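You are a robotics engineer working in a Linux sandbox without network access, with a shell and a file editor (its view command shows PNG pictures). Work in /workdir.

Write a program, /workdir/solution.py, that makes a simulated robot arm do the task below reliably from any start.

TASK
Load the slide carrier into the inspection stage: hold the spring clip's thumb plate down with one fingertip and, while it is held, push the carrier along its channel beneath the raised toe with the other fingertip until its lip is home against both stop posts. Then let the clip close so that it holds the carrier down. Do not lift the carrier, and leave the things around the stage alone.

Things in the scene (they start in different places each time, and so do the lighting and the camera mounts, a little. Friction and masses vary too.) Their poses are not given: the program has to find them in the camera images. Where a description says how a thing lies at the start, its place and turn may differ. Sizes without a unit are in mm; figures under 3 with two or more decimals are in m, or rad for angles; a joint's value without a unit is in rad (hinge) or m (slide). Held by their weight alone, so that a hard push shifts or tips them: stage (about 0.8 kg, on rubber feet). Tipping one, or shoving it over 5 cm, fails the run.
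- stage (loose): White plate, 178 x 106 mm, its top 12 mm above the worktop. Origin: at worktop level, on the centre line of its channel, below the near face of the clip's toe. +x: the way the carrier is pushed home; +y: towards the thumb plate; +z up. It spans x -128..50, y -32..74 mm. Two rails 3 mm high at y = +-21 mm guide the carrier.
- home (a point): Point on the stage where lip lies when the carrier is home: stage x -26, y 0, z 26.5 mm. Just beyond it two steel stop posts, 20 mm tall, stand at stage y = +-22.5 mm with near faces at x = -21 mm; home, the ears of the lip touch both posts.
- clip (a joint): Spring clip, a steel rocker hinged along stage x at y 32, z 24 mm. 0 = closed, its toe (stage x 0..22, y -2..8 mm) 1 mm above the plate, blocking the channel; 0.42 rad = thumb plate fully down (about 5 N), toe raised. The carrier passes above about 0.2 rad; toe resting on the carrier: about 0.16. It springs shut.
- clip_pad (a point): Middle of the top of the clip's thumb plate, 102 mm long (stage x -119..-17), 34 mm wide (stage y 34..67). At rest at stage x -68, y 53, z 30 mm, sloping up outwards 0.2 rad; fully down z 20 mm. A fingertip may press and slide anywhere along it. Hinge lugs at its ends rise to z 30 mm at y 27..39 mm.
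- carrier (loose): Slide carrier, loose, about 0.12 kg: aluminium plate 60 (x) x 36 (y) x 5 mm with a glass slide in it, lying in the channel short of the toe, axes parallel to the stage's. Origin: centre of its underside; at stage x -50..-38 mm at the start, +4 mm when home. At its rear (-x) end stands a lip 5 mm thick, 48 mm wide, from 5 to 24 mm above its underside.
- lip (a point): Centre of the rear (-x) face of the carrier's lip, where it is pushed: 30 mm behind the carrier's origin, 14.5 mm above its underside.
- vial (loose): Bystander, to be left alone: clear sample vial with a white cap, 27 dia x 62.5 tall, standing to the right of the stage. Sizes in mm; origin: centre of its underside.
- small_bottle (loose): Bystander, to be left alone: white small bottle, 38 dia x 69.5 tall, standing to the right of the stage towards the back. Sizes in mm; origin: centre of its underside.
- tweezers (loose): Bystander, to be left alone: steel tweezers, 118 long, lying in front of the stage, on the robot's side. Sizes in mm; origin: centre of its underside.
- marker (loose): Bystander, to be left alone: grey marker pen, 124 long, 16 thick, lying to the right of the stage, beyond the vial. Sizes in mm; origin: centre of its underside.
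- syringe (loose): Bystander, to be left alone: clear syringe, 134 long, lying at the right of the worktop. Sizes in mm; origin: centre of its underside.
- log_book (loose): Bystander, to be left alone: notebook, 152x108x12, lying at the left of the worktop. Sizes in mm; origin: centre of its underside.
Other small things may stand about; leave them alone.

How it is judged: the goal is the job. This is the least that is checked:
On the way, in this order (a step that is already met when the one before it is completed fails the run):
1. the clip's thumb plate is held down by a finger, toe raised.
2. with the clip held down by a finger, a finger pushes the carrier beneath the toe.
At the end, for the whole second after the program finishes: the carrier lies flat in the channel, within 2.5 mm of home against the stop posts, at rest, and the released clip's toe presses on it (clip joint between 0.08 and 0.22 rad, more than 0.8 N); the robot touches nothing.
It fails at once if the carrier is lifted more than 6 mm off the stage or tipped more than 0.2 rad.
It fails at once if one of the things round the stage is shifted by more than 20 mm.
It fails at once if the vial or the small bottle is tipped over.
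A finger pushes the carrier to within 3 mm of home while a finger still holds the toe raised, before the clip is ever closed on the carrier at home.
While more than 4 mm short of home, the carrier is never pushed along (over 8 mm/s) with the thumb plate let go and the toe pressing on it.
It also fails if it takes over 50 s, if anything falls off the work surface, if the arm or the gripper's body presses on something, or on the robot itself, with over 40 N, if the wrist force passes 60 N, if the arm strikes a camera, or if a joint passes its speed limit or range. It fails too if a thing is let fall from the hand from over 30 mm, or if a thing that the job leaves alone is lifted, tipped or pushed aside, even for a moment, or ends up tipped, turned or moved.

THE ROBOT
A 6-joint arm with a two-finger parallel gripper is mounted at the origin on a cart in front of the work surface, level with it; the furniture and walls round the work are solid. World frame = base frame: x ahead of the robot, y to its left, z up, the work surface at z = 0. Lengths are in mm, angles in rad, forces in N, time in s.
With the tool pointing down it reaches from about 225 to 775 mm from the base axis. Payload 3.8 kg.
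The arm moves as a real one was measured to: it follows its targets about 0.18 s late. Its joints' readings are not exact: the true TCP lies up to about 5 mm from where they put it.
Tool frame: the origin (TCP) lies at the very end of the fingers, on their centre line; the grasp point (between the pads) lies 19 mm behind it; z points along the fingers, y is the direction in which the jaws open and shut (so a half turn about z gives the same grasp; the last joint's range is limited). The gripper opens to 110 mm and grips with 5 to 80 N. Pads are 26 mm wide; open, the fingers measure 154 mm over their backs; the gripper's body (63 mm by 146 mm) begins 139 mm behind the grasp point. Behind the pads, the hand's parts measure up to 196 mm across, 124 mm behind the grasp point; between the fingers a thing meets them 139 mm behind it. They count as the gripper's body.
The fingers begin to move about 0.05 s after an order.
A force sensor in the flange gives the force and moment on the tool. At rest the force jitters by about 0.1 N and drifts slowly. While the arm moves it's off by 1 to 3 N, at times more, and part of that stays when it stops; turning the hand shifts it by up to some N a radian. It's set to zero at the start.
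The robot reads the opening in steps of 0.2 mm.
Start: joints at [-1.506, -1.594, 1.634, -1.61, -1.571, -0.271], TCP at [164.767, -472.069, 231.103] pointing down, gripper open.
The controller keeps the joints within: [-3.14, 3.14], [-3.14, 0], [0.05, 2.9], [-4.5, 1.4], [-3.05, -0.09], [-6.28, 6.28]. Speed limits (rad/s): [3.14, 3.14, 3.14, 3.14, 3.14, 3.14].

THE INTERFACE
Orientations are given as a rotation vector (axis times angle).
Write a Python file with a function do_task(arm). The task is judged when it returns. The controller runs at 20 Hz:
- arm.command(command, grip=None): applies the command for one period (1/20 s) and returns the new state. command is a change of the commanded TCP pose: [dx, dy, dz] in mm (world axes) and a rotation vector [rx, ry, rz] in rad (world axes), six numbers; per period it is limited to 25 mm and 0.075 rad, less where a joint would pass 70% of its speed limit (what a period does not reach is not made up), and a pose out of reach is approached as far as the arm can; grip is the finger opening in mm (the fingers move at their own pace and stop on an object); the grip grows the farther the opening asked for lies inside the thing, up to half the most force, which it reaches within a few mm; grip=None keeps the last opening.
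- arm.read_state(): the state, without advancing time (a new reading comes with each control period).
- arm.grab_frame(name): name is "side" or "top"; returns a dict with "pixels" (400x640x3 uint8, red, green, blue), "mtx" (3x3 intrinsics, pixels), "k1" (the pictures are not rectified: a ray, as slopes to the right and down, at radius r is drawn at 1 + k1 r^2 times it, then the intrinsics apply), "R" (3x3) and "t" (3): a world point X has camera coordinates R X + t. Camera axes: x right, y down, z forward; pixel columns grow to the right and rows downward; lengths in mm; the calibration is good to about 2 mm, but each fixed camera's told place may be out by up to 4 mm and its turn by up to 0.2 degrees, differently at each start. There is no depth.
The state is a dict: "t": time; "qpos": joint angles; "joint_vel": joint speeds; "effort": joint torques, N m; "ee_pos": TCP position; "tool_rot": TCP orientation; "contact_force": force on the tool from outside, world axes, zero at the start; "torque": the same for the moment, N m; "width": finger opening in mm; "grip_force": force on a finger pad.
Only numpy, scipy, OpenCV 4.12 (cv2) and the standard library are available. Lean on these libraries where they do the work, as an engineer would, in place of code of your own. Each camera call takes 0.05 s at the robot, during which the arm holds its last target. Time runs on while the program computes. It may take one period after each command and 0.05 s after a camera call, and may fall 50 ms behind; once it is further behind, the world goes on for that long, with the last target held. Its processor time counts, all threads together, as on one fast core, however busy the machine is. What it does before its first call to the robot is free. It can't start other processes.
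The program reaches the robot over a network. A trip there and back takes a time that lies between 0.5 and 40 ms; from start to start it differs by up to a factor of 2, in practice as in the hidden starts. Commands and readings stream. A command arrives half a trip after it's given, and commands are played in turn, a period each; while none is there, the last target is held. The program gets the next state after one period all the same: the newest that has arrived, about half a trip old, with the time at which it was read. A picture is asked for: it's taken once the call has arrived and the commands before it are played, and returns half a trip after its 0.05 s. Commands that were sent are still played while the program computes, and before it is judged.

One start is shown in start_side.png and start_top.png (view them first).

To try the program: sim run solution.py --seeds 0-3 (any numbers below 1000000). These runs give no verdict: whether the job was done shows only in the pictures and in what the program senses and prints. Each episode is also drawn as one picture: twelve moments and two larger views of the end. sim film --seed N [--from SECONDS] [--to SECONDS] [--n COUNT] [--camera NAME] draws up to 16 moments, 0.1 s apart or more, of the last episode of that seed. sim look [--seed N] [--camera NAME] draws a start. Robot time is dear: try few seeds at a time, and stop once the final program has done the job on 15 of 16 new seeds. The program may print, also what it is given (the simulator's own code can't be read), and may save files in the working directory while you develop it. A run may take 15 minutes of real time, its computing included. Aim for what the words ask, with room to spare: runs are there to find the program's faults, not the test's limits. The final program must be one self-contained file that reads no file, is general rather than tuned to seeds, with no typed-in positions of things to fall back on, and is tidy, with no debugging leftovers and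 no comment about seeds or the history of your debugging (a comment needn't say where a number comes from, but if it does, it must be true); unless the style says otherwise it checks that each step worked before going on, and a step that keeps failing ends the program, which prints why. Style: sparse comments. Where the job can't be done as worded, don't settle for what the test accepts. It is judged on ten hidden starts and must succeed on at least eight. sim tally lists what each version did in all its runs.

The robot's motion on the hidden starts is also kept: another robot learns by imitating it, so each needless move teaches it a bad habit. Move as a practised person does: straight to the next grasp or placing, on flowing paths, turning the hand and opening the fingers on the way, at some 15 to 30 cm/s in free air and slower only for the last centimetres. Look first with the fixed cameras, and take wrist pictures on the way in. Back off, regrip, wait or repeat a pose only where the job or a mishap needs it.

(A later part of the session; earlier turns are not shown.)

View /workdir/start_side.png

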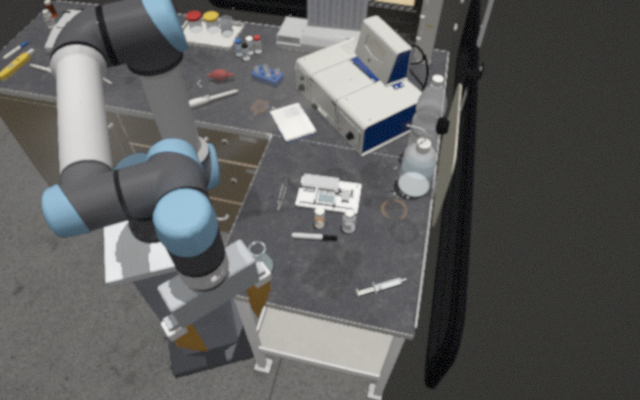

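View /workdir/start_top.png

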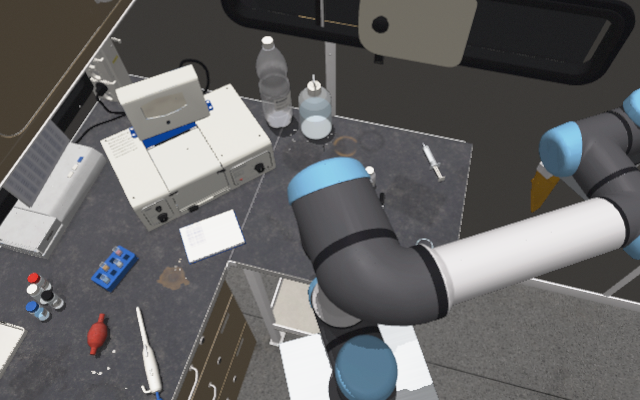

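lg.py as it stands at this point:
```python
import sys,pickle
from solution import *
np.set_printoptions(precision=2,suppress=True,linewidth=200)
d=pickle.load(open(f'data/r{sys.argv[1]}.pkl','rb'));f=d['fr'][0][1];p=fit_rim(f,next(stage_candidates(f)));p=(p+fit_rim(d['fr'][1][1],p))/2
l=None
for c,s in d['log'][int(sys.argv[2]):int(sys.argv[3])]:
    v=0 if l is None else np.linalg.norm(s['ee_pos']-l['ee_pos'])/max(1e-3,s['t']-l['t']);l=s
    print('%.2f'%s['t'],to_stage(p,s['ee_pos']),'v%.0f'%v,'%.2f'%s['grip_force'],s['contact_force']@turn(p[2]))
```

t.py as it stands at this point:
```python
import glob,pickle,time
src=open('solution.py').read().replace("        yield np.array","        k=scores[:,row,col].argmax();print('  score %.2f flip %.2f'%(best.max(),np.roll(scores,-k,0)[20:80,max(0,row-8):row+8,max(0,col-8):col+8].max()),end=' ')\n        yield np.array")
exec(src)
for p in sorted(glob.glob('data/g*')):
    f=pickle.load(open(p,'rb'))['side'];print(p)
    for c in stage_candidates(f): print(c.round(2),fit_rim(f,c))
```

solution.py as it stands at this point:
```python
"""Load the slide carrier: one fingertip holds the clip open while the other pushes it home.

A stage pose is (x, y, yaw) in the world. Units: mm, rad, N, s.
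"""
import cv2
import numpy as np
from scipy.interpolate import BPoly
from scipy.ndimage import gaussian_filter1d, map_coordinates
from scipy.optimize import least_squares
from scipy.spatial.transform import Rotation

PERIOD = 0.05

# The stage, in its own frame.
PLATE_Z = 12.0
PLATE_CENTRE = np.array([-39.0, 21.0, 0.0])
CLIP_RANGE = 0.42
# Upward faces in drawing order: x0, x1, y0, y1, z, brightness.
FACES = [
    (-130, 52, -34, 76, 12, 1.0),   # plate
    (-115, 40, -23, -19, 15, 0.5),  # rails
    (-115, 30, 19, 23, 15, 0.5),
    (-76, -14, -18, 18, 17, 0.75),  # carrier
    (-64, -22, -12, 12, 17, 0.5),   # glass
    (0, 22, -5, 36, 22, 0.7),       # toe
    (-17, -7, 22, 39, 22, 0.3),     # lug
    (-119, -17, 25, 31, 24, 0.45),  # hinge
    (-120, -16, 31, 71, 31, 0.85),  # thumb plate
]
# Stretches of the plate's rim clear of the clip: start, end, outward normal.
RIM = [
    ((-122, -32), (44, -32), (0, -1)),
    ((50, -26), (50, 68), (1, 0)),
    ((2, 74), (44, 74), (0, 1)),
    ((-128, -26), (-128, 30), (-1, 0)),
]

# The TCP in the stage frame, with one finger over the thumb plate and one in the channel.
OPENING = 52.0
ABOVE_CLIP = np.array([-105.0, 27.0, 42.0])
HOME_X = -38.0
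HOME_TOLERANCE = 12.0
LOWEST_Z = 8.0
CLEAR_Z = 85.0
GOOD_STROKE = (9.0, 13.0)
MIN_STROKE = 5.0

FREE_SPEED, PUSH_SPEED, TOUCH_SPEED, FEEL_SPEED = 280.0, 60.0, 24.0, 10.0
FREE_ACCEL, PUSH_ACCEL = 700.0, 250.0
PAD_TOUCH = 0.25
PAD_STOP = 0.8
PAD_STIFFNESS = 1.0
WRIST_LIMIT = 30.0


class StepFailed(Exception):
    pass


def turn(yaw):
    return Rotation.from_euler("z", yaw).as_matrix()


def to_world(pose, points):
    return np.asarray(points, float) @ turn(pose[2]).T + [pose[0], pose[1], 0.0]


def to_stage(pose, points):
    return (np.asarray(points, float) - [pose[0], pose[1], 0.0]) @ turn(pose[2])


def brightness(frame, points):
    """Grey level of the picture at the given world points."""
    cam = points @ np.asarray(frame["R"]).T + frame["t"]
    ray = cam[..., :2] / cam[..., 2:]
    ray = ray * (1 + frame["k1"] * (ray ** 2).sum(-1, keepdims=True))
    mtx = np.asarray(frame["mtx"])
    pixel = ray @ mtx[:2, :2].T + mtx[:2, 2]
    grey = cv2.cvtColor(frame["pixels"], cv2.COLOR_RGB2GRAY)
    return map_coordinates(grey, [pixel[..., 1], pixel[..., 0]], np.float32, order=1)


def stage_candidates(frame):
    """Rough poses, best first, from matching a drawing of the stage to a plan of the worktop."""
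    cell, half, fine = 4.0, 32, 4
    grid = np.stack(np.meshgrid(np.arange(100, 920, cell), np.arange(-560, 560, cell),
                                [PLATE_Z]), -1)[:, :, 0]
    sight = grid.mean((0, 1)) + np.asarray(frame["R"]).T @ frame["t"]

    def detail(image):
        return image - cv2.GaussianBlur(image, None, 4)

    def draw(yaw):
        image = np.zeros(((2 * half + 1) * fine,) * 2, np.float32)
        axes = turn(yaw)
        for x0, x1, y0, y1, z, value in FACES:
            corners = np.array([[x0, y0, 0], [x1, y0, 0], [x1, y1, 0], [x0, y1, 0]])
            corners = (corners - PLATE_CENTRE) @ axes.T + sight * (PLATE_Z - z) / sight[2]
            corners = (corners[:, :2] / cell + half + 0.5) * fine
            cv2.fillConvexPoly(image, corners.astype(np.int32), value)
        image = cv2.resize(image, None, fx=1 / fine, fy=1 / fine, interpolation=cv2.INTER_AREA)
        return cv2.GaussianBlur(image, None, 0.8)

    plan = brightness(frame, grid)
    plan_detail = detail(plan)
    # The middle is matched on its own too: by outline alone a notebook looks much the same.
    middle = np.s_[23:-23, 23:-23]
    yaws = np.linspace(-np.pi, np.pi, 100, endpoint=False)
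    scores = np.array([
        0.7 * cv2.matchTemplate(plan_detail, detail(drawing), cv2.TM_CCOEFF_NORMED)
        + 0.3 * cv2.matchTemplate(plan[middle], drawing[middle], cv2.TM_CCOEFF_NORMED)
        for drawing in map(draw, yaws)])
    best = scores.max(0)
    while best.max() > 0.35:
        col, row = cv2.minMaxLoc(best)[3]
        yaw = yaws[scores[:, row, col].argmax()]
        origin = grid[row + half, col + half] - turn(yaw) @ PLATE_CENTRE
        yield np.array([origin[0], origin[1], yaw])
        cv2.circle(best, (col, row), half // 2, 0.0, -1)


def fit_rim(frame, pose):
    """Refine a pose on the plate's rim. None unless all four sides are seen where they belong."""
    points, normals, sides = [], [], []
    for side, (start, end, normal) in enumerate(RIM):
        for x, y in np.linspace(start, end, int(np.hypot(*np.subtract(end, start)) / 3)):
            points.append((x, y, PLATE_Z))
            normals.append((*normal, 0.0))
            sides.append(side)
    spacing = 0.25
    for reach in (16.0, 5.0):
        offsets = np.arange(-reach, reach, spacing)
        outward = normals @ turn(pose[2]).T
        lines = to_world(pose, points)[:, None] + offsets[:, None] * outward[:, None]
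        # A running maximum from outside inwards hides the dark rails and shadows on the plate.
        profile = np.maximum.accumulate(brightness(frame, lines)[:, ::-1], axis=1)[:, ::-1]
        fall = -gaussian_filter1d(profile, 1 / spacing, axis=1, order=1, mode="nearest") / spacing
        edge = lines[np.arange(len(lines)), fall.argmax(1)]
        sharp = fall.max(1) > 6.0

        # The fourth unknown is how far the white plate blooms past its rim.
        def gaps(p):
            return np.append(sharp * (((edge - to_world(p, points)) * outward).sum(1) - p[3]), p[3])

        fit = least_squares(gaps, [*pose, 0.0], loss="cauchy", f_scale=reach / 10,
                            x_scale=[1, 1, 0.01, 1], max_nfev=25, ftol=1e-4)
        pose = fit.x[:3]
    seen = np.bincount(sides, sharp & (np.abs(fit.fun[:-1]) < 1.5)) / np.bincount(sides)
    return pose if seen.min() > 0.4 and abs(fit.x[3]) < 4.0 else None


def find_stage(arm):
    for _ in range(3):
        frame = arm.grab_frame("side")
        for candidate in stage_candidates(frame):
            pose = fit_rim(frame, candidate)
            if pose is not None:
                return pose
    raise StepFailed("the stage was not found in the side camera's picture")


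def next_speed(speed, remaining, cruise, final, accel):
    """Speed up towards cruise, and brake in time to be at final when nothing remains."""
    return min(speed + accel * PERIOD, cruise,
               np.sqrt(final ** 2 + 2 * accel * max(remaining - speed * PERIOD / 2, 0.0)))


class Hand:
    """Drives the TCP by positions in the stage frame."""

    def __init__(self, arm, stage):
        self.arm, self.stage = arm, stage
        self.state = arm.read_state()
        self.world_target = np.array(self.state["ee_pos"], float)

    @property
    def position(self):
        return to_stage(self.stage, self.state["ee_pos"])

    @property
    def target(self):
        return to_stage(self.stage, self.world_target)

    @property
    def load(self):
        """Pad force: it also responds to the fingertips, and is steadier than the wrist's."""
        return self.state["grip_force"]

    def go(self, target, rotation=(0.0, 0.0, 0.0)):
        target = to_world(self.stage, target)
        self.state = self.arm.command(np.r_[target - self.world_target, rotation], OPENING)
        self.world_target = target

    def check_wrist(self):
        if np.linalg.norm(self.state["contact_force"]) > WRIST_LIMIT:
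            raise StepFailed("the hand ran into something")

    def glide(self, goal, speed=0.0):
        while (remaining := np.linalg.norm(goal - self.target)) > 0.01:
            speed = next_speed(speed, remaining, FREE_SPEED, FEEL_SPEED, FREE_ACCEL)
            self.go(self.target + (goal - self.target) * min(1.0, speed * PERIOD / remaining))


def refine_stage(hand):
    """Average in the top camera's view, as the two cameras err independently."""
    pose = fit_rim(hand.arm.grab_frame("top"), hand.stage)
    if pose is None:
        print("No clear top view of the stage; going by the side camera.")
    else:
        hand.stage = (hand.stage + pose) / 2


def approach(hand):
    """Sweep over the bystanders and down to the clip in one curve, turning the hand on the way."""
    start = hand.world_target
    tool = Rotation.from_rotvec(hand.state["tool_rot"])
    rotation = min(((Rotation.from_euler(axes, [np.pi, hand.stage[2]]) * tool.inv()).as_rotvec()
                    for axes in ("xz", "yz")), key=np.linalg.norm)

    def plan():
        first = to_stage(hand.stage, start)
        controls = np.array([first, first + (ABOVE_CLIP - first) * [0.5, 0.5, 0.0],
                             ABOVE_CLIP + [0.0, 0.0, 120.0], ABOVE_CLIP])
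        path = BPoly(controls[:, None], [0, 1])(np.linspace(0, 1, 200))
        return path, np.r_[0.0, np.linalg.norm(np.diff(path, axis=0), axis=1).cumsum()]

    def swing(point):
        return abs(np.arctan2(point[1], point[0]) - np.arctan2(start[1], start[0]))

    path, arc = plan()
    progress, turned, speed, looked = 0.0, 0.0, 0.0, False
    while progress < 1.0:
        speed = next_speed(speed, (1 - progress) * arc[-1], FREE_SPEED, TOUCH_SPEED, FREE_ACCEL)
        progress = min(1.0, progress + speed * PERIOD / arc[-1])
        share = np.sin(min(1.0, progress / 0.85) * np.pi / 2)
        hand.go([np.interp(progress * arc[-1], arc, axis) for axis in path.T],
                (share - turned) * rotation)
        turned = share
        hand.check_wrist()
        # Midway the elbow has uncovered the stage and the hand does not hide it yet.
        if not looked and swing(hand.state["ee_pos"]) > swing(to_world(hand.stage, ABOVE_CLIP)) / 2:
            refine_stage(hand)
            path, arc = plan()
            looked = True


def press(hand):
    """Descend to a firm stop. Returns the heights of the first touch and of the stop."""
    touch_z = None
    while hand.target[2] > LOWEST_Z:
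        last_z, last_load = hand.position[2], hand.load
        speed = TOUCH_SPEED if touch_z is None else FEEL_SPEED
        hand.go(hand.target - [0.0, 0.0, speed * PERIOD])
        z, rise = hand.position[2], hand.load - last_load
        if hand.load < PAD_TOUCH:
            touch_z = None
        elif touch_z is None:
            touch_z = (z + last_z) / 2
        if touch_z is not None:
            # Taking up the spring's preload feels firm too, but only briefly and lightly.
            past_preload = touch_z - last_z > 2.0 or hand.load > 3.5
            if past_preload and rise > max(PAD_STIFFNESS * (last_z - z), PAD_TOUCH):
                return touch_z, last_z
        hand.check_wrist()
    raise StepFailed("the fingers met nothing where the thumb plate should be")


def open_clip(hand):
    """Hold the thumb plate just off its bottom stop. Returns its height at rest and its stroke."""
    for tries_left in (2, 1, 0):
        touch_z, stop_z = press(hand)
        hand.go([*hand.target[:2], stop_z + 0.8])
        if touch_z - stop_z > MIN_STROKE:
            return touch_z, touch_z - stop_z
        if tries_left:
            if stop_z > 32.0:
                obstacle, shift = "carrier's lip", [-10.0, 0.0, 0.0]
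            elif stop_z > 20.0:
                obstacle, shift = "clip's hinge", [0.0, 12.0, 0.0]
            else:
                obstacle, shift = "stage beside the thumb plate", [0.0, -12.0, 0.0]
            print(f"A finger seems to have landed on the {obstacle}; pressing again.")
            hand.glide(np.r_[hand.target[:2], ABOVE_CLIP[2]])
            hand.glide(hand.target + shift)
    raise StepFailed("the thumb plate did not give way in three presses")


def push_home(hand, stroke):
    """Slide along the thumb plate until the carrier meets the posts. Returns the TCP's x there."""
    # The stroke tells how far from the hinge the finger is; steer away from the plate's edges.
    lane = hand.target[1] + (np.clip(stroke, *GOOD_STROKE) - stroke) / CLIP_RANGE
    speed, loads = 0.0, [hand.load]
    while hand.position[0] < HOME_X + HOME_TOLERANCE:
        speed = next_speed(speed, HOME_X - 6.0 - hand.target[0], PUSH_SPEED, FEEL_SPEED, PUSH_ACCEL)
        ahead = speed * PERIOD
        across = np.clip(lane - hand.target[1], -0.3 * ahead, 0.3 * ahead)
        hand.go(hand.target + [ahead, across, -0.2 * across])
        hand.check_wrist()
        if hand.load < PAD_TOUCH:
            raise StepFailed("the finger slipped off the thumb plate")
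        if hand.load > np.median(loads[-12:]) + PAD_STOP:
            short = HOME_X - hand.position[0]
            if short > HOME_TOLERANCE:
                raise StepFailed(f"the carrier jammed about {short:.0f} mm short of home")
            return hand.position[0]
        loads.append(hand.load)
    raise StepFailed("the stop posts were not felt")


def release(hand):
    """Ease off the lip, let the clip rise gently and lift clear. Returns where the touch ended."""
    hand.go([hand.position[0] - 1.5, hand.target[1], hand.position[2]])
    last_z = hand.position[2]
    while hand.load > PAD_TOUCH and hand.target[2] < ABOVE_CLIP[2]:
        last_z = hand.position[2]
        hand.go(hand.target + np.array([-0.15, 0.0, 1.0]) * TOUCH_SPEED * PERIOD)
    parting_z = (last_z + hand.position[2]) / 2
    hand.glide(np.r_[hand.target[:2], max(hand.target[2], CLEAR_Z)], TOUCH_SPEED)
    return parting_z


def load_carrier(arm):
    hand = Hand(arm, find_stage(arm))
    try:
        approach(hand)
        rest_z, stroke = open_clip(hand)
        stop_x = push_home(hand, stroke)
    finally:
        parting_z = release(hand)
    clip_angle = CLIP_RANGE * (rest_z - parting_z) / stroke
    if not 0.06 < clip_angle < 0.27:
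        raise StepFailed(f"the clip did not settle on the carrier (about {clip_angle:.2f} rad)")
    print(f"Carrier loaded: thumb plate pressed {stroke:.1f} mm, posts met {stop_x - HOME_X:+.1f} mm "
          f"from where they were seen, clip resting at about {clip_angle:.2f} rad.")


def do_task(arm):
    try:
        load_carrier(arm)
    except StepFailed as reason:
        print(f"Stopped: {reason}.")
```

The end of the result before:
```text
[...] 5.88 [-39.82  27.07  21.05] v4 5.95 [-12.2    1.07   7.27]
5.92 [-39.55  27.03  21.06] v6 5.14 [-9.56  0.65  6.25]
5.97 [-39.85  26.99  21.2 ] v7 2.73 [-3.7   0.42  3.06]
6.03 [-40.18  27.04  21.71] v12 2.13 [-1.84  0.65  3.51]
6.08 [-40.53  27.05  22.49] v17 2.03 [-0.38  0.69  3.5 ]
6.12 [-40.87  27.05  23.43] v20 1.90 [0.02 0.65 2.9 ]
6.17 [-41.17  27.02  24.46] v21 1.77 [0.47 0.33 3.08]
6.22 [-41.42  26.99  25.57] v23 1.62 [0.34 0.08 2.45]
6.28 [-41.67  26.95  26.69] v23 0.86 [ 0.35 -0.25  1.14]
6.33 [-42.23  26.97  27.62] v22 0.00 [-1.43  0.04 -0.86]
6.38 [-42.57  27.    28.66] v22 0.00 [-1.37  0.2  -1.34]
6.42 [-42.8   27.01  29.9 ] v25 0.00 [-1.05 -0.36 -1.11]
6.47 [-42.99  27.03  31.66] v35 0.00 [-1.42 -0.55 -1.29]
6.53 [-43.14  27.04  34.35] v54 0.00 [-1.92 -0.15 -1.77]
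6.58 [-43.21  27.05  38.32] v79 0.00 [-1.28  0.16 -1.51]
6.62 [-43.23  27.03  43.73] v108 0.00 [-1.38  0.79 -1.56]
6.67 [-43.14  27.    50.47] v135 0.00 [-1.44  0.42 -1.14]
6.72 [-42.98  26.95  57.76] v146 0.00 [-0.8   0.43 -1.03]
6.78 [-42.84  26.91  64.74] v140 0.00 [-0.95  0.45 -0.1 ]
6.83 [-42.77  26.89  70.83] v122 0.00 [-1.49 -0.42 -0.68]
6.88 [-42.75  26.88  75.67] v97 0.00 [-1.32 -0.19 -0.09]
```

```bash
cd /workdir; python3 - <<'E'
s=open('solution.py').read()
def r(a,b):
    global s
    assert s.count(a)==1,a
    s=s.replace(a,b)
r("    yaws = np.linspace(-np.pi, np.pi, 100, endpoint=False)\n","    # The channel's open end faces the robot.\n    yaws = np.linspace(-np.pi / 2, np.pi / 2, 51)\n")
r("        if hand.load > np.median(loads[-12:]) + PAD_STOP:","        # The first readings still carry the load from the plate's bottom stop.\n        if len(loads) > 8 and hand.load > np.median(loads[-12:]) + PAD_STOP:")
r("speed, loads = 0.0, [hand.load]","speed, loads = 0.0, []")
r("while hand.target[2] > LOWEST_Z","while hand.position[2] > LOWEST_Z")
r("LOWEST_Z = 8.0","LOWEST_Z = 6.0")
open('solution.py','w').write(s)
E
rm data/r*; cat solution.py wrap.txt > dev.py; sim run dev.py --seeds 4-9 | grep -v drawn
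cat > ends.py <<'E'
from solution import *
import pickle,glob
T=[]
for n in sorted(glob.glob('data/r*')):
    d=pickle.load(open(n,'rb'));s=d['fr'][0][1];p0=next(p for c in stage_candidates(s) if (p:=fit_rim(s,c)) is not None)
    p1=fit_rim(d['fr'][1][1],p0);f=d['end'];p=fit_rim(f,p0)
    print(n,'top-side',None if p1 is None else (p1-p0).round(3),'moved',None if p is None or p1 is None else (p-p1).round(3))
    if p is None:p=p1 if p1 is not None else p0
    x,y=np.meshgrid(np.arange(-150,70,1/3),np.arange(100,-50,-1/3))
    im=cv2.cvtColor(brightness(f,to_world(p,np.dstack([x,y,0*x+36]))).astype('u1'),cv2.COLOR_GRAY2BGR)
    cv2.rectangle(im,(124*3,76*3),(129*3,124*3),(0,0,255));T.append(im)
while len(T)%3:T.append(T[0]*0)
cv2.imwrite('z.png',np.vstack([np.hstack(T[i:i+3]) for i in range(0,len(T),3)]))
E
python3 ends.py
```

View /workdir/z.png

```text
seed 4: ran (10.33 s)
  peaks (forces smoothed over 0.04 s; joint_speed as a share of its limit): {'wrist_N': 11.67, 'joint_speed': 0.21}
  printed:
    Carrier loaded: thumb plate pressed 9.1 mm, posts met +4.6 mm from where they were seen, clip resting at about 0.10 rad.
    t 7.6417
    49925172
seed 5: ran (10.08 s)
  peaks (forces smoothed over 0.04 s; joint_speed as a share of its limit): {'wrist_N': 9.68, 'joint_speed': 0.21}
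  printed:
    Carrier loaded: thumb plate pressed 10.7 mm, posts met +2.7 mm from where they were seen, clip resting at about 0.15 rad.
    t 7.4
    47549771
seed 6: ran (9.96 s)
  peaks (forces smoothed over 0.04 s; joint_speed as a share of its limit): {'wrist_N': 10.89, 'joint_speed': 0.23}
  printed:
    Carrier loaded: thumb plate pressed 11.1 mm, posts met -1.9 mm from where they were seen, clip resting at about 0.12 rad.
    t 7.2833
    48250231
seed 7: ran (10.37 s)
  peaks (forces smoothed over 0.04 s; joint_speed as a share of its limit): {'wrist_N': 11.44, 'joint_speed': 0.24}
  printed:
    Carrier loaded: thumb plate pressed 11.2 mm, posts met +1.5 mm from where they were seen, clip resting at about 0.13 rad.
    t 7.6917
    48469594
seed 8: ran (9.82 s)
  peaks (forces smoothed over 0.04 s; joint_speed as a share of its limit): {'wrist_N': 12.94, 'joint_speed': 0.22}
  printed:
    Carrier loaded: thumb plate pressed 9.2 mm, posts met +0.0 mm from where they were seen, clip resting at about 0.12 rad.
    t 7.1417
    50340898
seed 9: ran (9.4 s)
  peaks (forces smoothed over 0.04 s; joint_speed as a share of its limit): {'wrist_N': 10.48, 'joint_speed': 0.29}
  printed:
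    Carrier loaded: thumb plate pressed 11.4 mm, posts met -1.7 mm from where they were seen, clip resting at about 0.14 rad.
    t 6.7
    49448374
6 run
data/r47549771.pkl top-side [-2.067 -0.954 -0.013] moved [ 0.38  -0.08   0.001]
data/r48250231.pkl top-side [-1.913 -2.001 -0.005] moved [ 0.202 -0.134 -0.001]
data/r48469594.pkl top-side [ 4.702  0.618 -0.01 ] moved [ 0.632 -0.5   -0.   ]
data/r49448374.pkl top-side [ 8.173e+00 -1.748e+00 -7.000e-03] moved None
data/r49925172.pkl top-side [-5.852  2.231 -0.013] moved [ 0.271 -0.269  0.   ]
data/r50340898.pkl top-side [-1.896  5.867 -0.009] moved [ 0.843 -0.08   0.   ]
```

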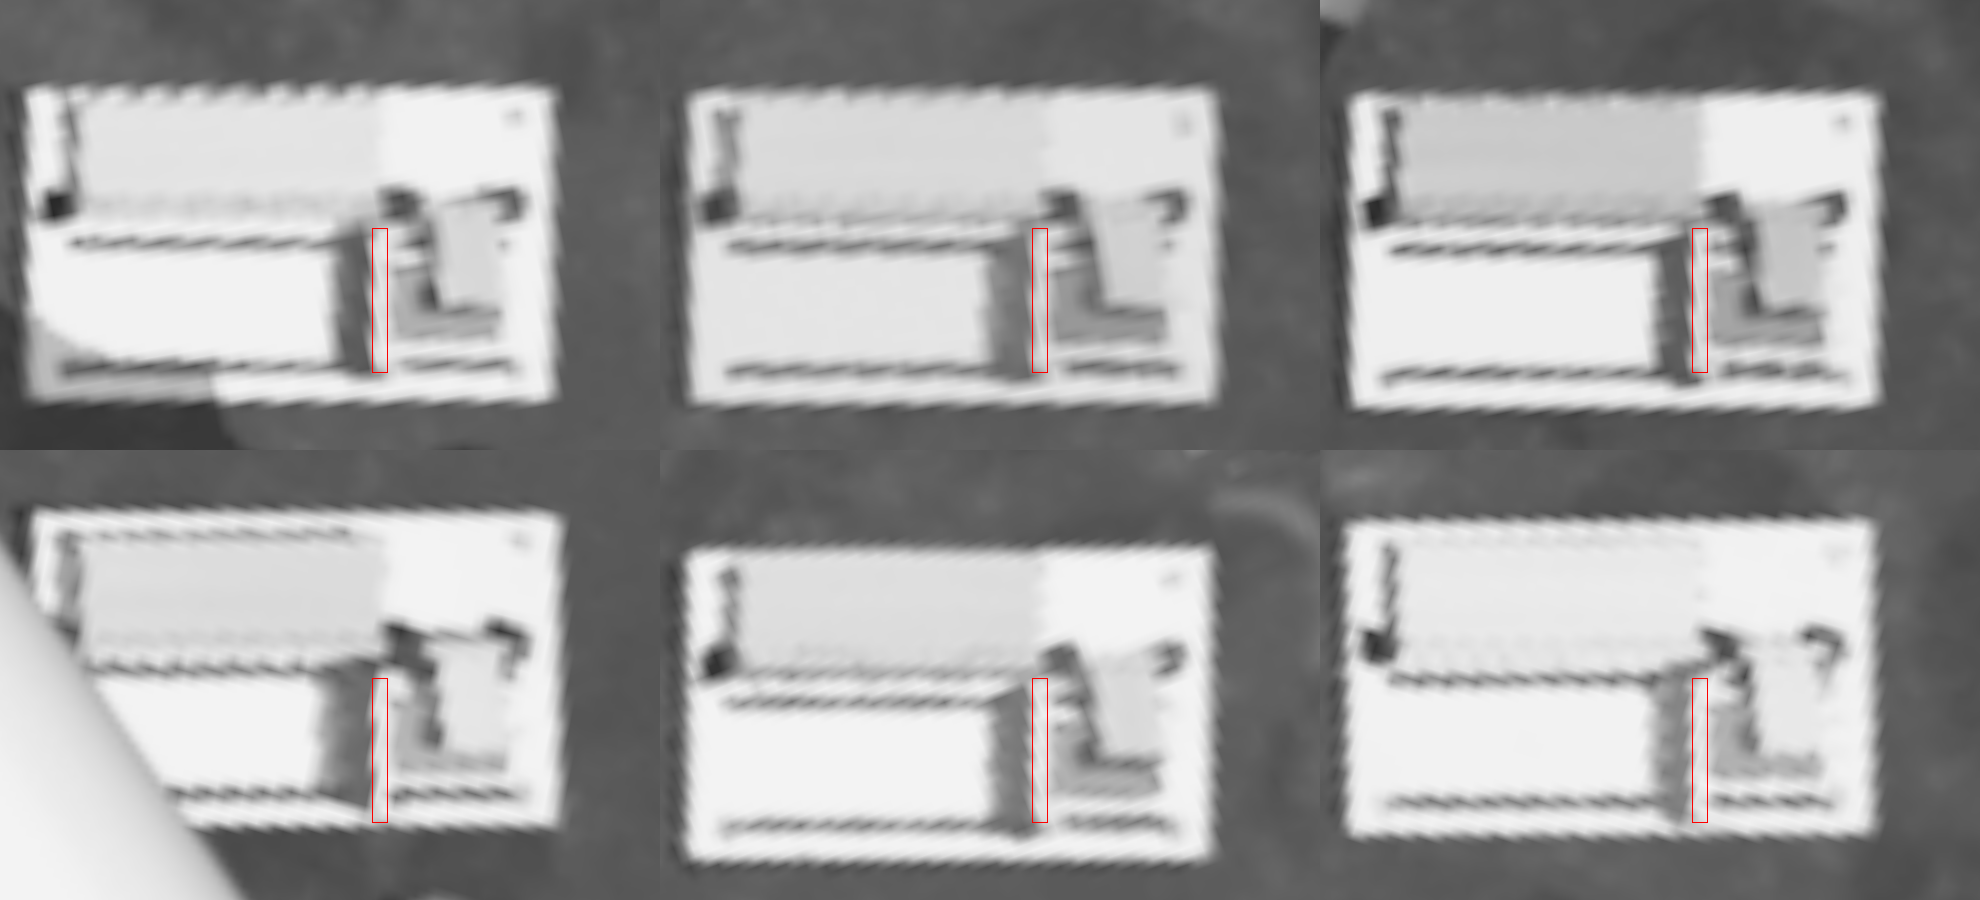

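```bash
cd /workdir; mkdir -p old; mv data/r* old; i=10; for off in "0,-9" "0,8" "0,17" "0,-16" "-9,0" "24,0"; do cat solution.py wrap.txt > dev.py; cat >> dev.py <<E
_r=refine_stage
def refine_stage(h):
    _r(h); h.stage=np.r_[to_world(h.stage,[$off,0])[:2],h.stage[2]]
E
echo "== $off"; sim run dev.py --seeds $i | grep -v -e drawn -e printed; i=$((i+1)); done; python3 ends.py
```

View /workdir/z.png

```text
== 0,-9
seed 10: ran (9.78 s)
  peaks (forces smoothed over 0.04 s; joint_speed as a share of its limit): {'wrist_N': 13.23, 'joint_speed': 0.2}
    Carrier loaded: thumb plate pressed 8.6 mm, posts met +3.6 mm from where they were seen, clip resting at about 0.15 rad.
    t 7.0917
    47726468
1 run
== 0,8
seed 11: ran (9.3 s)
  peaks (forces smoothed over 0.04 s; joint_speed as a share of its limit): {'wrist_N': 8.19, 'joint_speed': 0.28}
    Stopped: the carrier jammed about 48 mm short of home.
    t 6.625
    48050615
1 run
== 0,17
seed 12: ran (12.88 s)
  peaks (forces smoothed over 0.04 s; joint_speed as a share of its limit): {'wrist_N': 27.77, 'joint_speed': 0.25}
    A finger seems to have landed on the stage beside the thumb plate; pressing again.
    Carrier loaded: thumb plate pressed 12.6 mm, posts met +3.7 mm from where they were seen, clip resting at about 0.15 rad.
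    t 10.1917
    49561521
1 run
== 0,-16
seed 13: ran (11.7 s)
  peaks (forces smoothed over 0.04 s; joint_speed as a share of its limit): {'wrist_N': 12.02, 'joint_speed': 0.27}
    A finger seems to have landed on the clip's hinge; pressing again.
    Carrier loaded: thumb plate pressed 9.9 mm, posts met +1.2 mm from where they were seen, clip resting at about 0.17 rad.
    t 9.025
    49748375
1 run
== -9,0
seed 14: ran (11.13 s)
  peaks (forces smoothed over 0.04 s; joint_speed as a share of its limit): {'wrist_N': 10.83, 'joint_speed': 0.23}
    Carrier loaded: thumb plate pressed 11.7 mm, posts met +10.4 mm from where they were seen, clip resting at about 0.14 rad.
    t 8.45
    50032353
1 run
== 24,0
seed 15: ran (9.08 s)
  peaks (forces smoothed over 0.04 s; joint_speed as a share of its limit): {'wrist_N': 11.2, 'joint_speed': 0.22}
    Stopped: the carrier jammed about 19 mm short of home.
    t 6.3917
    49555695
1 run
data/r47726468.pkl top-side [-0.086 -3.243 -0.01 ] moved [0.077 0.786 0.   ]
data/r48050615.pkl top-side [-8.345 -2.437 -0.017] moved [-0.007 -0.01  -0.001]
data/r49555695.pkl top-side [ 0.97   3.735 -0.005] moved [ 5.026e+00 -4.333e+00  2.000e-03]
data/r49561521.pkl top-side [ 2.984 -0.422 -0.015] moved [ 0.417 -0.339 -0.001]
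data/r49748375.pkl top-side [ 5.767 -0.12  -0.01 ] moved [ 0.245 -0.178 -0.001]
data/r50032353.pkl top-side [-0.465  9.746 -0.016] moved None
```

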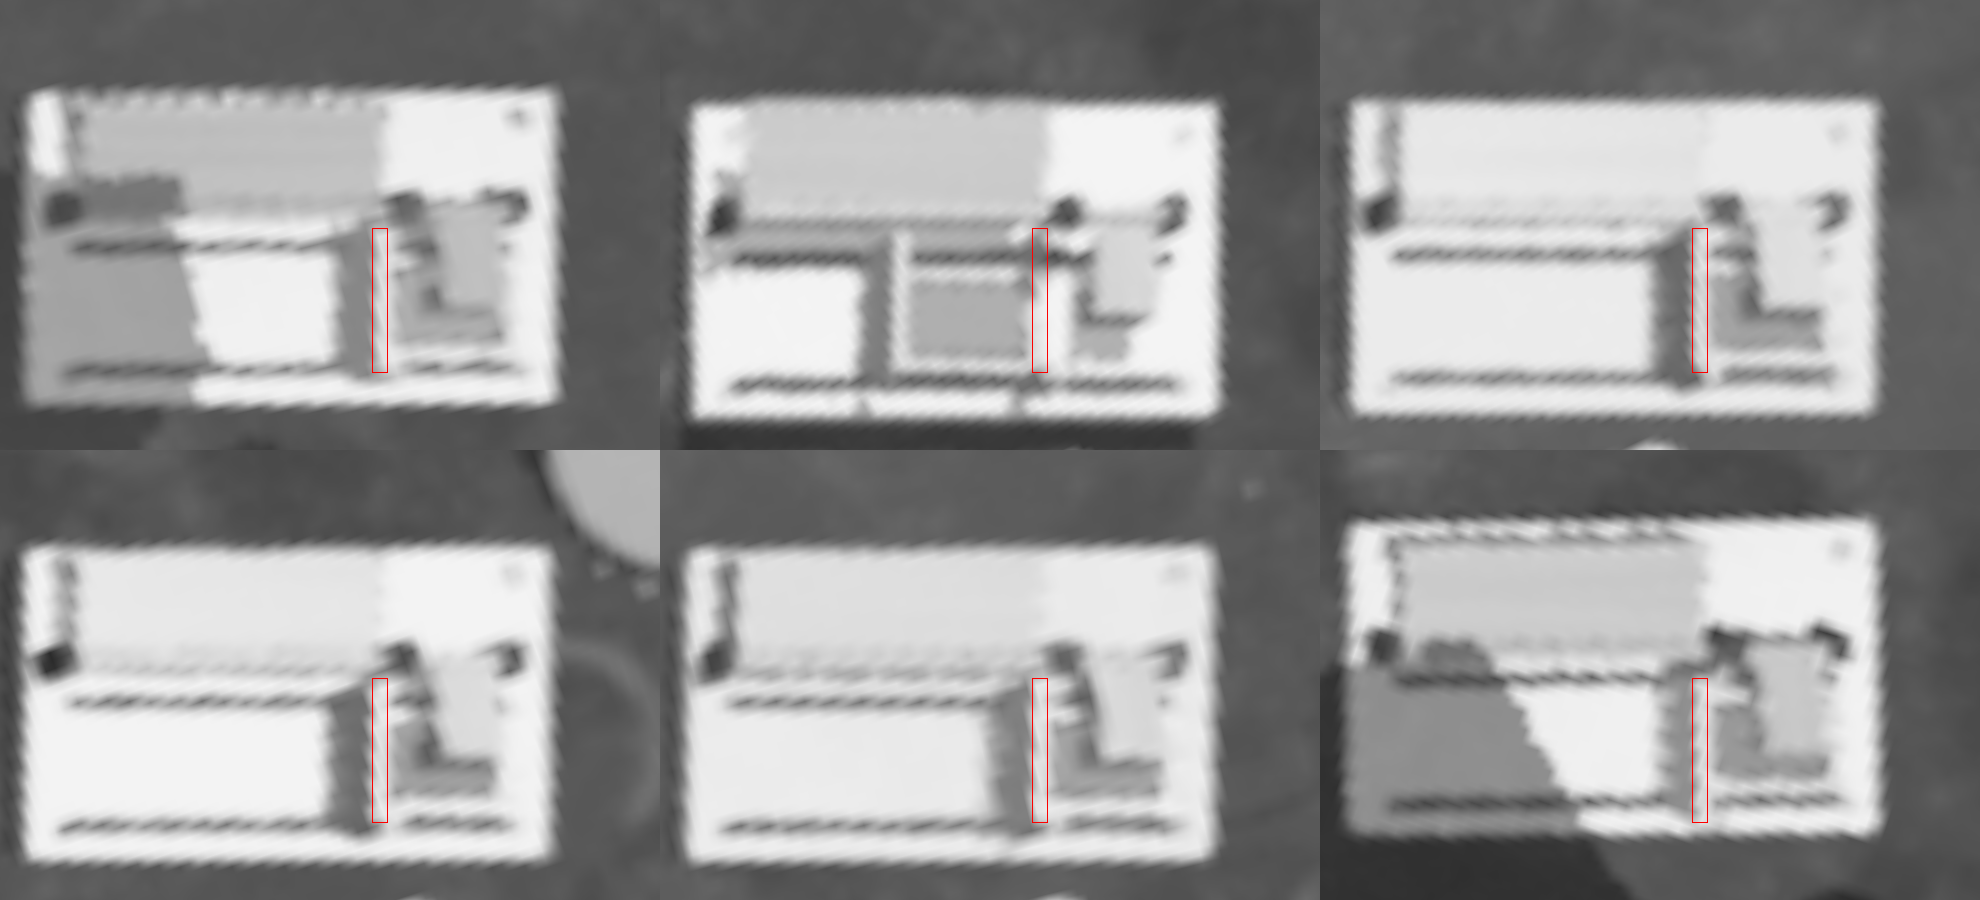

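```bash
cd /workdir; python3 lg.py 48050615 62 118; cat > t.py <<'E'
import pickle,glob,numpy as np
for n in sorted(glob.glob('data/r*')+glob.glob('old/r*')):
    L=pickle.load(open(n,'rb'))['log'];g=np.array([s['grip_force'] for c,s in L]);h=np.array([np.hypot(*c[:2]) for c,s in L])
    k=np.where((h>2.9)&(g>.25))[0][2:];print(n,np.round(g[k],1))
E
python3 t.py
```

```text
3.27 [-104.99   34.95   38.25] v0 0.00 [ 0.77  0.42 -0.17]
3.33 [-104.99   34.97   37.01] v25 0.00 [1.02 0.72 0.17]
3.38 [-104.99   34.98   35.78] v25 0.00 [0.34 0.84 0.43]
3.42 [-104.99   34.99   34.57] v24 0.00 [0.76 0.85 0.75]
3.48 [-104.99   35.     33.36] v24 0.00 [0.69 1.08 1.12]
3.52 [-104.99   35.     32.16] v24 0.00 [0.73 0.16 1.05]
3.58 [-104.95   35.06   31.01] v23 0.90 [0.8  0.45 2.47]
3.62 [-104.91   35.14   29.88] v23 0.99 [0.77 1.21 2.69]
3.67 [-104.9    35.2    28.75] v23 1.08 [-0.11  1.65  2.75]
3.73 [-104.89   35.23   27.77] v19 1.15 [0.14 1.82 2.93]
3.77 [-104.89   35.25   26.97] v16 1.21 [0.65 2.54 2.71]
3.83 [-104.88   35.28   26.29] v13 1.26 [1.18 1.88 2.57]
3.88 [-104.87   35.3    25.68] v12 1.30 [-0.13  1.94  3.15]
3.92 [-104.87   35.31   25.12] v11 1.35 [0.23 1.85 3.39]
3.98 [-104.86   35.32   24.59] v11 1.39 [0.25 2.27 3.57]
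4.03 [-104.86   35.33   24.07] v10 1.42 [0.22 2.29 3.51]
4.08 [-104.86   35.33   23.56] v10 1.46 [0.34 1.85 3.62]
4.12 [-104.85   35.33   23.06] v10 1.50 [0.36 1.56 3.71]
4.17 [-104.85   35.33   22.55] v10 1.53 [0.39 1.74 3.71]
4.22 [-104.85   35.32   22.05] v10 1.57 [0.13 1.88 3.94]
4.28 [-104.85   35.31   21.55] v10 1.60 [0.15 1.78 3.56]
4.33 [-104.84   35.31   21.05] v10 1.64 [0.3  1.47 3.37]
4.38 [-104.84   35.29   20.55] v10 1.67 [0.93 1.32 3.75]
4.42 [-104.84   35.28   20.05] v10 1.70 [0.62 1.4  3.89]
4.47 [-104.83   35.26   19.55] v10 1.74 [0.34 1.53 4.18]
4.53 [-104.83   35.24   19.05] v10 1.77 [0.1  1.34 4.15]
4.58 [-104.83   35.22   18.55] v10 1.80 [0.17 1.08 3.86]
4.62 [-104.79   35.23   18.08] v9 2.76 [-0.54  0.28  6.36]
4.67 [-104.73   35.28   17.66] v8 3.82 [-0.35  0.08  8.4 ]
4.72 [-104.71   35.3    17.48] v4 4.39 [-0.32  0.12  8.86]
4.78 [-104.69   35.25   17.92] v9 3.06 [-1.    0.35  6.73]
4.83 [-104.57   35.2    18.44] v11 1.80 [-1.08  1.26  3.89]
4.88 [-104.17   35.2    18.81] v11 1.76 [-1.52  1.94  3.97]
4.92 [-103.26   35.22   19.08] v19 1.74 [-2.18  1.39  3.59]
4.97 [-101.78   35.21   19.25] v30 1.74 [-1.4   0.39  3.69]
5.03 [-99.78  35.21  19.36] v40 1.73 [-2.03  0.99  3.44]
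5.08 [-97.39  35.2   19.42] v48 1.73 [-2.25  0.41  3.56]
5.12 [-94.76  35.2   19.43] v53 1.72 [-2.82  1.37  4.14]
5.17 [-91.97  35.19  19.47] v56 1.72 [-2.21  1.41  3.92]
5.22 [-89.09  35.19  19.49] v58 1.72 [-2.1   1.69  3.1 ]
5.28 [-86.17  35.19  19.5 ] v58 2.67 [-1.67  0.81  4.12]
5.33 [-83.24  35.19  19.5 ] v59 1.71 [-2.54  0.63  3.14]
5.38 [-81.07  35.2   19.6 ] v44 1.73 [0.13 1.6  3.86]
5.42 [-81.89  35.18  19.68] v17 1.70 [2.4  1.25 3.6 ]
5.47 [-83.47  35.14  20.15] v33 1.65 [2.98 1.03 3.12]
5.53 [-84.91  35.14  20.89] v32 1.60 [2.96 1.35 3.03]
5.58 [-85.99  35.14  21.79] v28 1.53 [2.94 0.86 3.27]
5.62 [-86.73  35.14  22.8 ] v25 1.45 [2.6  0.88 2.97]
5.67 [-87.27  35.12  23.87] v24 1.37 [2.68 0.88 1.89]
5.72 [-87.68  35.09  24.99] v24 1.29 [2.88 0.36 2.47]
5.78 [-88.    35.07  26.13] v24 1.19 [2.56 0.12 2.57]
5.83 [-88.28  35.03  27.27] v24 1.10 [ 2.55 -0.14  1.6 ]
5.88 [-88.54  34.98  28.42] v24 1.01 [2.61 0.14 2.  ]
5.92 [-88.79  34.94  29.57] v24 0.91 [2.2  0.23 1.73]
5.97 [-89.03  34.91  30.73] v24 0.82 [1.59 0.   1.34]
6.03 [-89.26  34.89  31.89] v24 0.26 [1.22 0.02 0.19]
data/r47726468.pkl [2.9 2.8 2.8 2.8 2.8 2.8 2.8 2.8 2.9 3.  3.  3.  3.  3.  5.9]
data/r48050615.pkl [1.7 1.7 1.7 1.7 1.7 2.7 1.7]
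data/r49555695.pkl [2.3 2.3 2.3 2.3 2.3 2.3 2.3 2.3 2.2 2.3 2.3 2.3 2.2 2.2 4.1]
data/r49561521.pkl [1.8 1.8 1.8 1.8 1.8 1.8 1.8 1.8 1.9 1.9 1.9 1.9 1.9 1.9 3.9]
data/r49748375.pkl [2.6 2.6 2.6 2.6 2.6 3.  2.7 2.7 2.7 2.7 2.7 2.7 2.7 2.7 5.5]
data/r50032353.pkl [2.  2.  2.  2.  2.  2.  2.  2.  2.  2.  2.8 2.2 2.2 2.2 5.1]
old/r47549771.pkl [2.2 2.2 2.2 2.2 2.2 2.2 2.2 2.3 2.3 2.3 2.3 2.3 2.3 2.3 4.9]
old/r48250231.pkl [2.  2.  2.  2.  2.  2.  2.  2.  2.3 2.1 2.1 2.1 2.1 2.1 5.5]
old/r48469594.pkl [2.1 2.1 2.1 2.1 2.1 2.1 2.1 2.1 2.1 2.2 2.2 2.2 2.2 2.2 4. ]
old/r49448374.pkl [2.  2.  2.  2.  2.  2.  2.  2.  2.1 2.1 2.1 2.1 2.1 2.1 4.9]
old/r49925172.pkl [2.6 2.5 2.5 2.5 2.5 2.5 2.5 2.5 3.2 2.8 2.7 2.7 2.7 2.7 5.5]
old/r50340898.pkl [2.5 2.5 2.5 2.5 2.5 2.5 2.5 2.5 2.5 2.5 2.6 2.6 2.6 2.6 4.6]
```

```bash
cd /workdir; python3 - <<'E'
s=open('solution.py').read()
a=s.index("        # The first readings still");b=s.index('    raise StepFailed("the stop posts')
s=s[:a]+'''        loads.append(hand.load)
        # The first readings still carry the load from the plate's bottom stop.
        if len(loads) < 10:
            continue
        resisted = np.array(loads[-3:]) > np.median(loads[-13:]) + PAD_STOP
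        short = HOME_X - hand.position[0]
        if short < HOME_TOLERANCE and resisted[-1]:
            return hand.position[0]
        # Meeting the lip is a brief tap; a jam lasts.
        if resisted.all():
            raise StepFailed(f"the carrier jammed about {short:.0f} mm short of home")
'''+s[b:]
s=s.replace("280.0, 60.0, 24.0","280.0, 50.0, 24.0").replace("HOME_TOLERANCE = 12.0","HOME_TOLERANCE = 14.0")
open('solution.py','w').write(s)
E
sed -n '/^def push_home/,/^def release/p' solution.py
mv data/r* old; cat solution.py wrap.txt > dev.py; cat >> dev.py <<E
_r=refine_stage
def refine_stage(h):
    _r(h); h.stage=np.r_[to_world(h.stage,[0,8,0])[:2],h.stage[2]]
E
sim run dev.py --seeds 11 | tee o.txt; grep -q loaded o.txt && sim run solution.py --seeds 100-115 | grep -v printed:
```

```text
def push_home(hand, stroke):
    """Slide along the thumb plate until the carrier meets the posts. Returns the TCP's x there."""
    # The stroke tells how far from the hinge the finger is; steer away from the plate's edges.
    lane = hand.target[1] + (np.clip(stroke, *GOOD_STROKE) - stroke) / CLIP_RANGE
    speed, loads = 0.0, []
    while hand.position[0] < HOME_X + HOME_TOLERANCE:
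        speed = next_speed(speed, HOME_X - 6.0 - hand.target[0], PUSH_SPEED, FEEL_SPEED, PUSH_ACCEL)
        ahead = speed * PERIOD
        across = np.clip(lane - hand.target[1], -0.3 * ahead, 0.3 * ahead)
        hand.go(hand.target + [ahead, across, -0.2 * across])
        hand.check_wrist()
        if hand.load < PAD_TOUCH:
            raise StepFailed("the finger slipped off the thumb plate")
        loads.append(hand.load)
        # The first readings still carry the load from the plate's bottom stop.
        if len(loads) < 10:
            continue
        resisted = np.array(loads[-3:]) > np.median(loads[-13:]) + PAD_STOP
        short = HOME_X - hand.position[0]
        if short < HOME_TOLERANCE and resisted[-1]:
            return hand.position[0]
        # Meeting the lip is a brief tap; a jam lasts.
        if resisted.all():
            raise StepFailed(f"the carrier jammed about {short:.0f} mm short of home")
    raise StepFailed("the stop posts were not felt")


def release(hand):
seed 11: ran (11.1 s)
  peaks (forces smoothed over 0.04 s; joint_speed as a share of its limit): {'wrist_N': 9.86, 'joint_speed': 0.26}
  printed:
    Carrier loaded: thumb plate pressed 13.0 mm, posts met +4.1 mm from where they were seen, clip resting at about 0.12 rad.
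    t 8.425
    48050615
seed 11 drawn, picture: /workdir/pics/film_29_11.png
1 run
seed 100: ran (8.76 s, 0.06 s of it while the program computed)
  peaks (forces smoothed over 0.04 s; joint_speed as a share of its limit): {'wrist_N': 11.62, 'joint_speed': 0.21}
    Carrier loaded: thumb plate pressed 8.4 mm, posts met +0.6 mm from where they were seen, clip resting at about 0.13 rad.
seed 101: ran (8.67 s, 0.05 s of it while the program computed)
  peaks (forces smoothed over 0.04 s; joint_speed as a share of its limit): {'wrist_N': 11.03, 'joint_speed': 0.21}
    Carrier loaded: thumb plate pressed 10.7 mm, posts met -0.9 mm from where they were seen, clip resting at about 0.15 rad.
seed 102: ran (8.77 s, 0.05 s of it while the program computed)
  peaks (forces smoothed over 0.04 s; joint_speed as a share of its limit): {'wrist_N': 11.85, 'joint_speed': 0.25}
    Carrier loaded: thumb plate pressed 9.1 mm, posts met -2.2 mm from where they were seen, clip resting at about 0.11 rad.
seed 103: ran (9.17 s, 0.05 s of it while the program computed)
  peaks (forces smoothed over 0.04 s; joint_speed as a share of its limit): {'wrist_N': 8.46, 'joint_speed': 0.25}
    Carrier loaded: thumb plate pressed 13.8 mm, posts met +1.9 mm from where they were seen, clip resting at about 0.14 rad.
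seed 104: ran (9.52 s)
  peaks (forces smoothed over 0.04 s; joint_speed as a share of its limit): {'wrist_N': 10.87, 'joint_speed': 0.22}
    Carrier loaded: thumb plate pressed 9.1 mm, posts met +5.6 mm from where they were seen, clip resting at about 0.10 rad.
seed 105: ran (8.95 s, 0.06 s of it while the program computed)
  peaks (forces smoothed over 0.04 s; joint_speed as a share of its limit): {'wrist_N': 10.11, 'joint_speed': 0.22}
    Carrier loaded: thumb plate pressed 10.5 mm, posts met -0.9 mm from where they were seen, clip resting at about 0.14 rad.
seed 106: ran (1.72 s, 0.22 s of it while the program computed)
  peaks (forces smoothed over 0.04 s; joint_speed as a share of its limit): {'wrist_N': 0.03, 'joint_speed': 0.0}
    Stopped: the stage was not found in the side camera's picture.
seed 107: ran (8.24 s)
  peaks (forces smoothed over 0.04 s; joint_speed as a share of its limit): {'wrist_N': 11.47, 'joint_speed': 0.24}
    Carrier loaded: thumb plate pressed 10.6 mm, posts met -0.5 mm from where they were seen, clip resting at about 0.15 rad.
seed 108: ran (8.67 s, 0.05 s of it while the program computed)
  peaks (forces smoothed over 0.04 s; joint_speed as a share of its limit): {'wrist_N': 10.78, 'joint_speed': 0.2}
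    Carrier loaded: thumb plate pressed 11.1 mm, posts met -2.4 mm from where they were seen, clip resting at about 0.12 rad.
seed 109: ran (9.07 s)
  peaks (forces smoothed over 0.04 s; joint_speed as a share of its limit): {'wrist_N': 11.99, 'joint_speed': 0.25}
    Carrier loaded: thumb plate pressed 10.6 mm, posts met +1.0 mm from where they were seen, clip resting at about 0.15 rad.
seed 110: ran (8.77 s)
  peaks (forces smoothed over 0.04 s; joint_speed as a share of its limit): {'wrist_N': 11.08, 'joint_speed': 0.21}
    Carrier loaded: thumb plate pressed 8.6 mm, posts met +2.5 mm from where they were seen, clip resting at about 0.10 rad.
seed 111: ran (8.05 s, 0.05 s of it while the program computed)
  peaks (forces smoothed over 0.04 s; joint_speed as a share of its limit): {'wrist_N': 10.64, 'joint_speed': 0.19}
    No clear top view of the stage; going by the side camera.
    Carrier loaded: thumb plate pressed 10.5 mm, posts met -5.1 mm from where they were seen, clip resting at about 0.14 rad.
seed 112: ran (8.87 s, 0.05 s of it while the program computed)
  peaks (forces smoothed over 0.04 s; joint_speed as a share of its limit): {'wrist_N': 11.73, 'joint_speed': 0.22}
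    Carrier loaded: thumb plate pressed 11.3 mm, posts met +0.1 mm from where they were seen, clip resting at about 0.13 rad.
seed 113: ran (8.1 s)
  peaks (forces smoothed over 0.04 s; joint_speed as a share of its limit): {'wrist_N': 9.95, 'joint_speed': 0.21}
    Carrier loaded: thumb plate pressed 10.6 mm, posts met -1.9 mm from where they were seen, clip resting at about 0.15 rad.
seed 114: ran (9.17 s)
  peaks (forces smoothed over 0.04 s; joint_speed as a share of its limit): {'wrist_N': 9.1, 'joint_speed': 0.21}
    Carrier loaded: thumb plate pressed 10.7 mm, posts met +3.4 mm from where they were seen, clip resting at about 0.16 rad.
seed 115: ran (8.82 s, 0.05 s of it while the program computed)
  peaks (forces smoothed over 0.04 s; joint_speed as a share of its limit): {'wrist_N': 11.62, 'joint_speed': 0.22}
    Carrier loaded: thumb plate pressed 10.8 mm, posts met -0.7 mm from where they were seen, clip resting at about 0.17 rad.
seed 100 drawn, picture: /workdir/pics/film_45_100.png
seed 101 drawn, picture: /workdir/pics/film_45_101.png
seed 102 drawn, picture: /workdir/pics/film_45_102.png
seed 103 drawn, picture: /workdir/pics/film_45_103.png
seed 104 drawn, picture: /workdir/pics/film_45_104.png
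seed 105 drawn, picture: /workdir/pics/film_45_105.png
seed 107 drawn, picture: /workdir/pics/film_45_107.png
seed 108 drawn, picture: /workdir/pics/film_45_108.png
seed 109 drawn, picture: /workdir/pics/film_45_109.png
seed 110 drawn, picture: /workdir/pics/film_45_110.png
seed 111 drawn, picture: /workdir/pics/film_45_111.png
seed 112 drawn, picture: /workdir/pics/film_45_112.png
seed 113 drawn, picture: /workdir/pics/film_45_113.png
seed 114 drawn, picture: /workdir/pics/film_45_114.png
seed 115 drawn, picture: /workdir/pics/film_45_115.png
16 run
```

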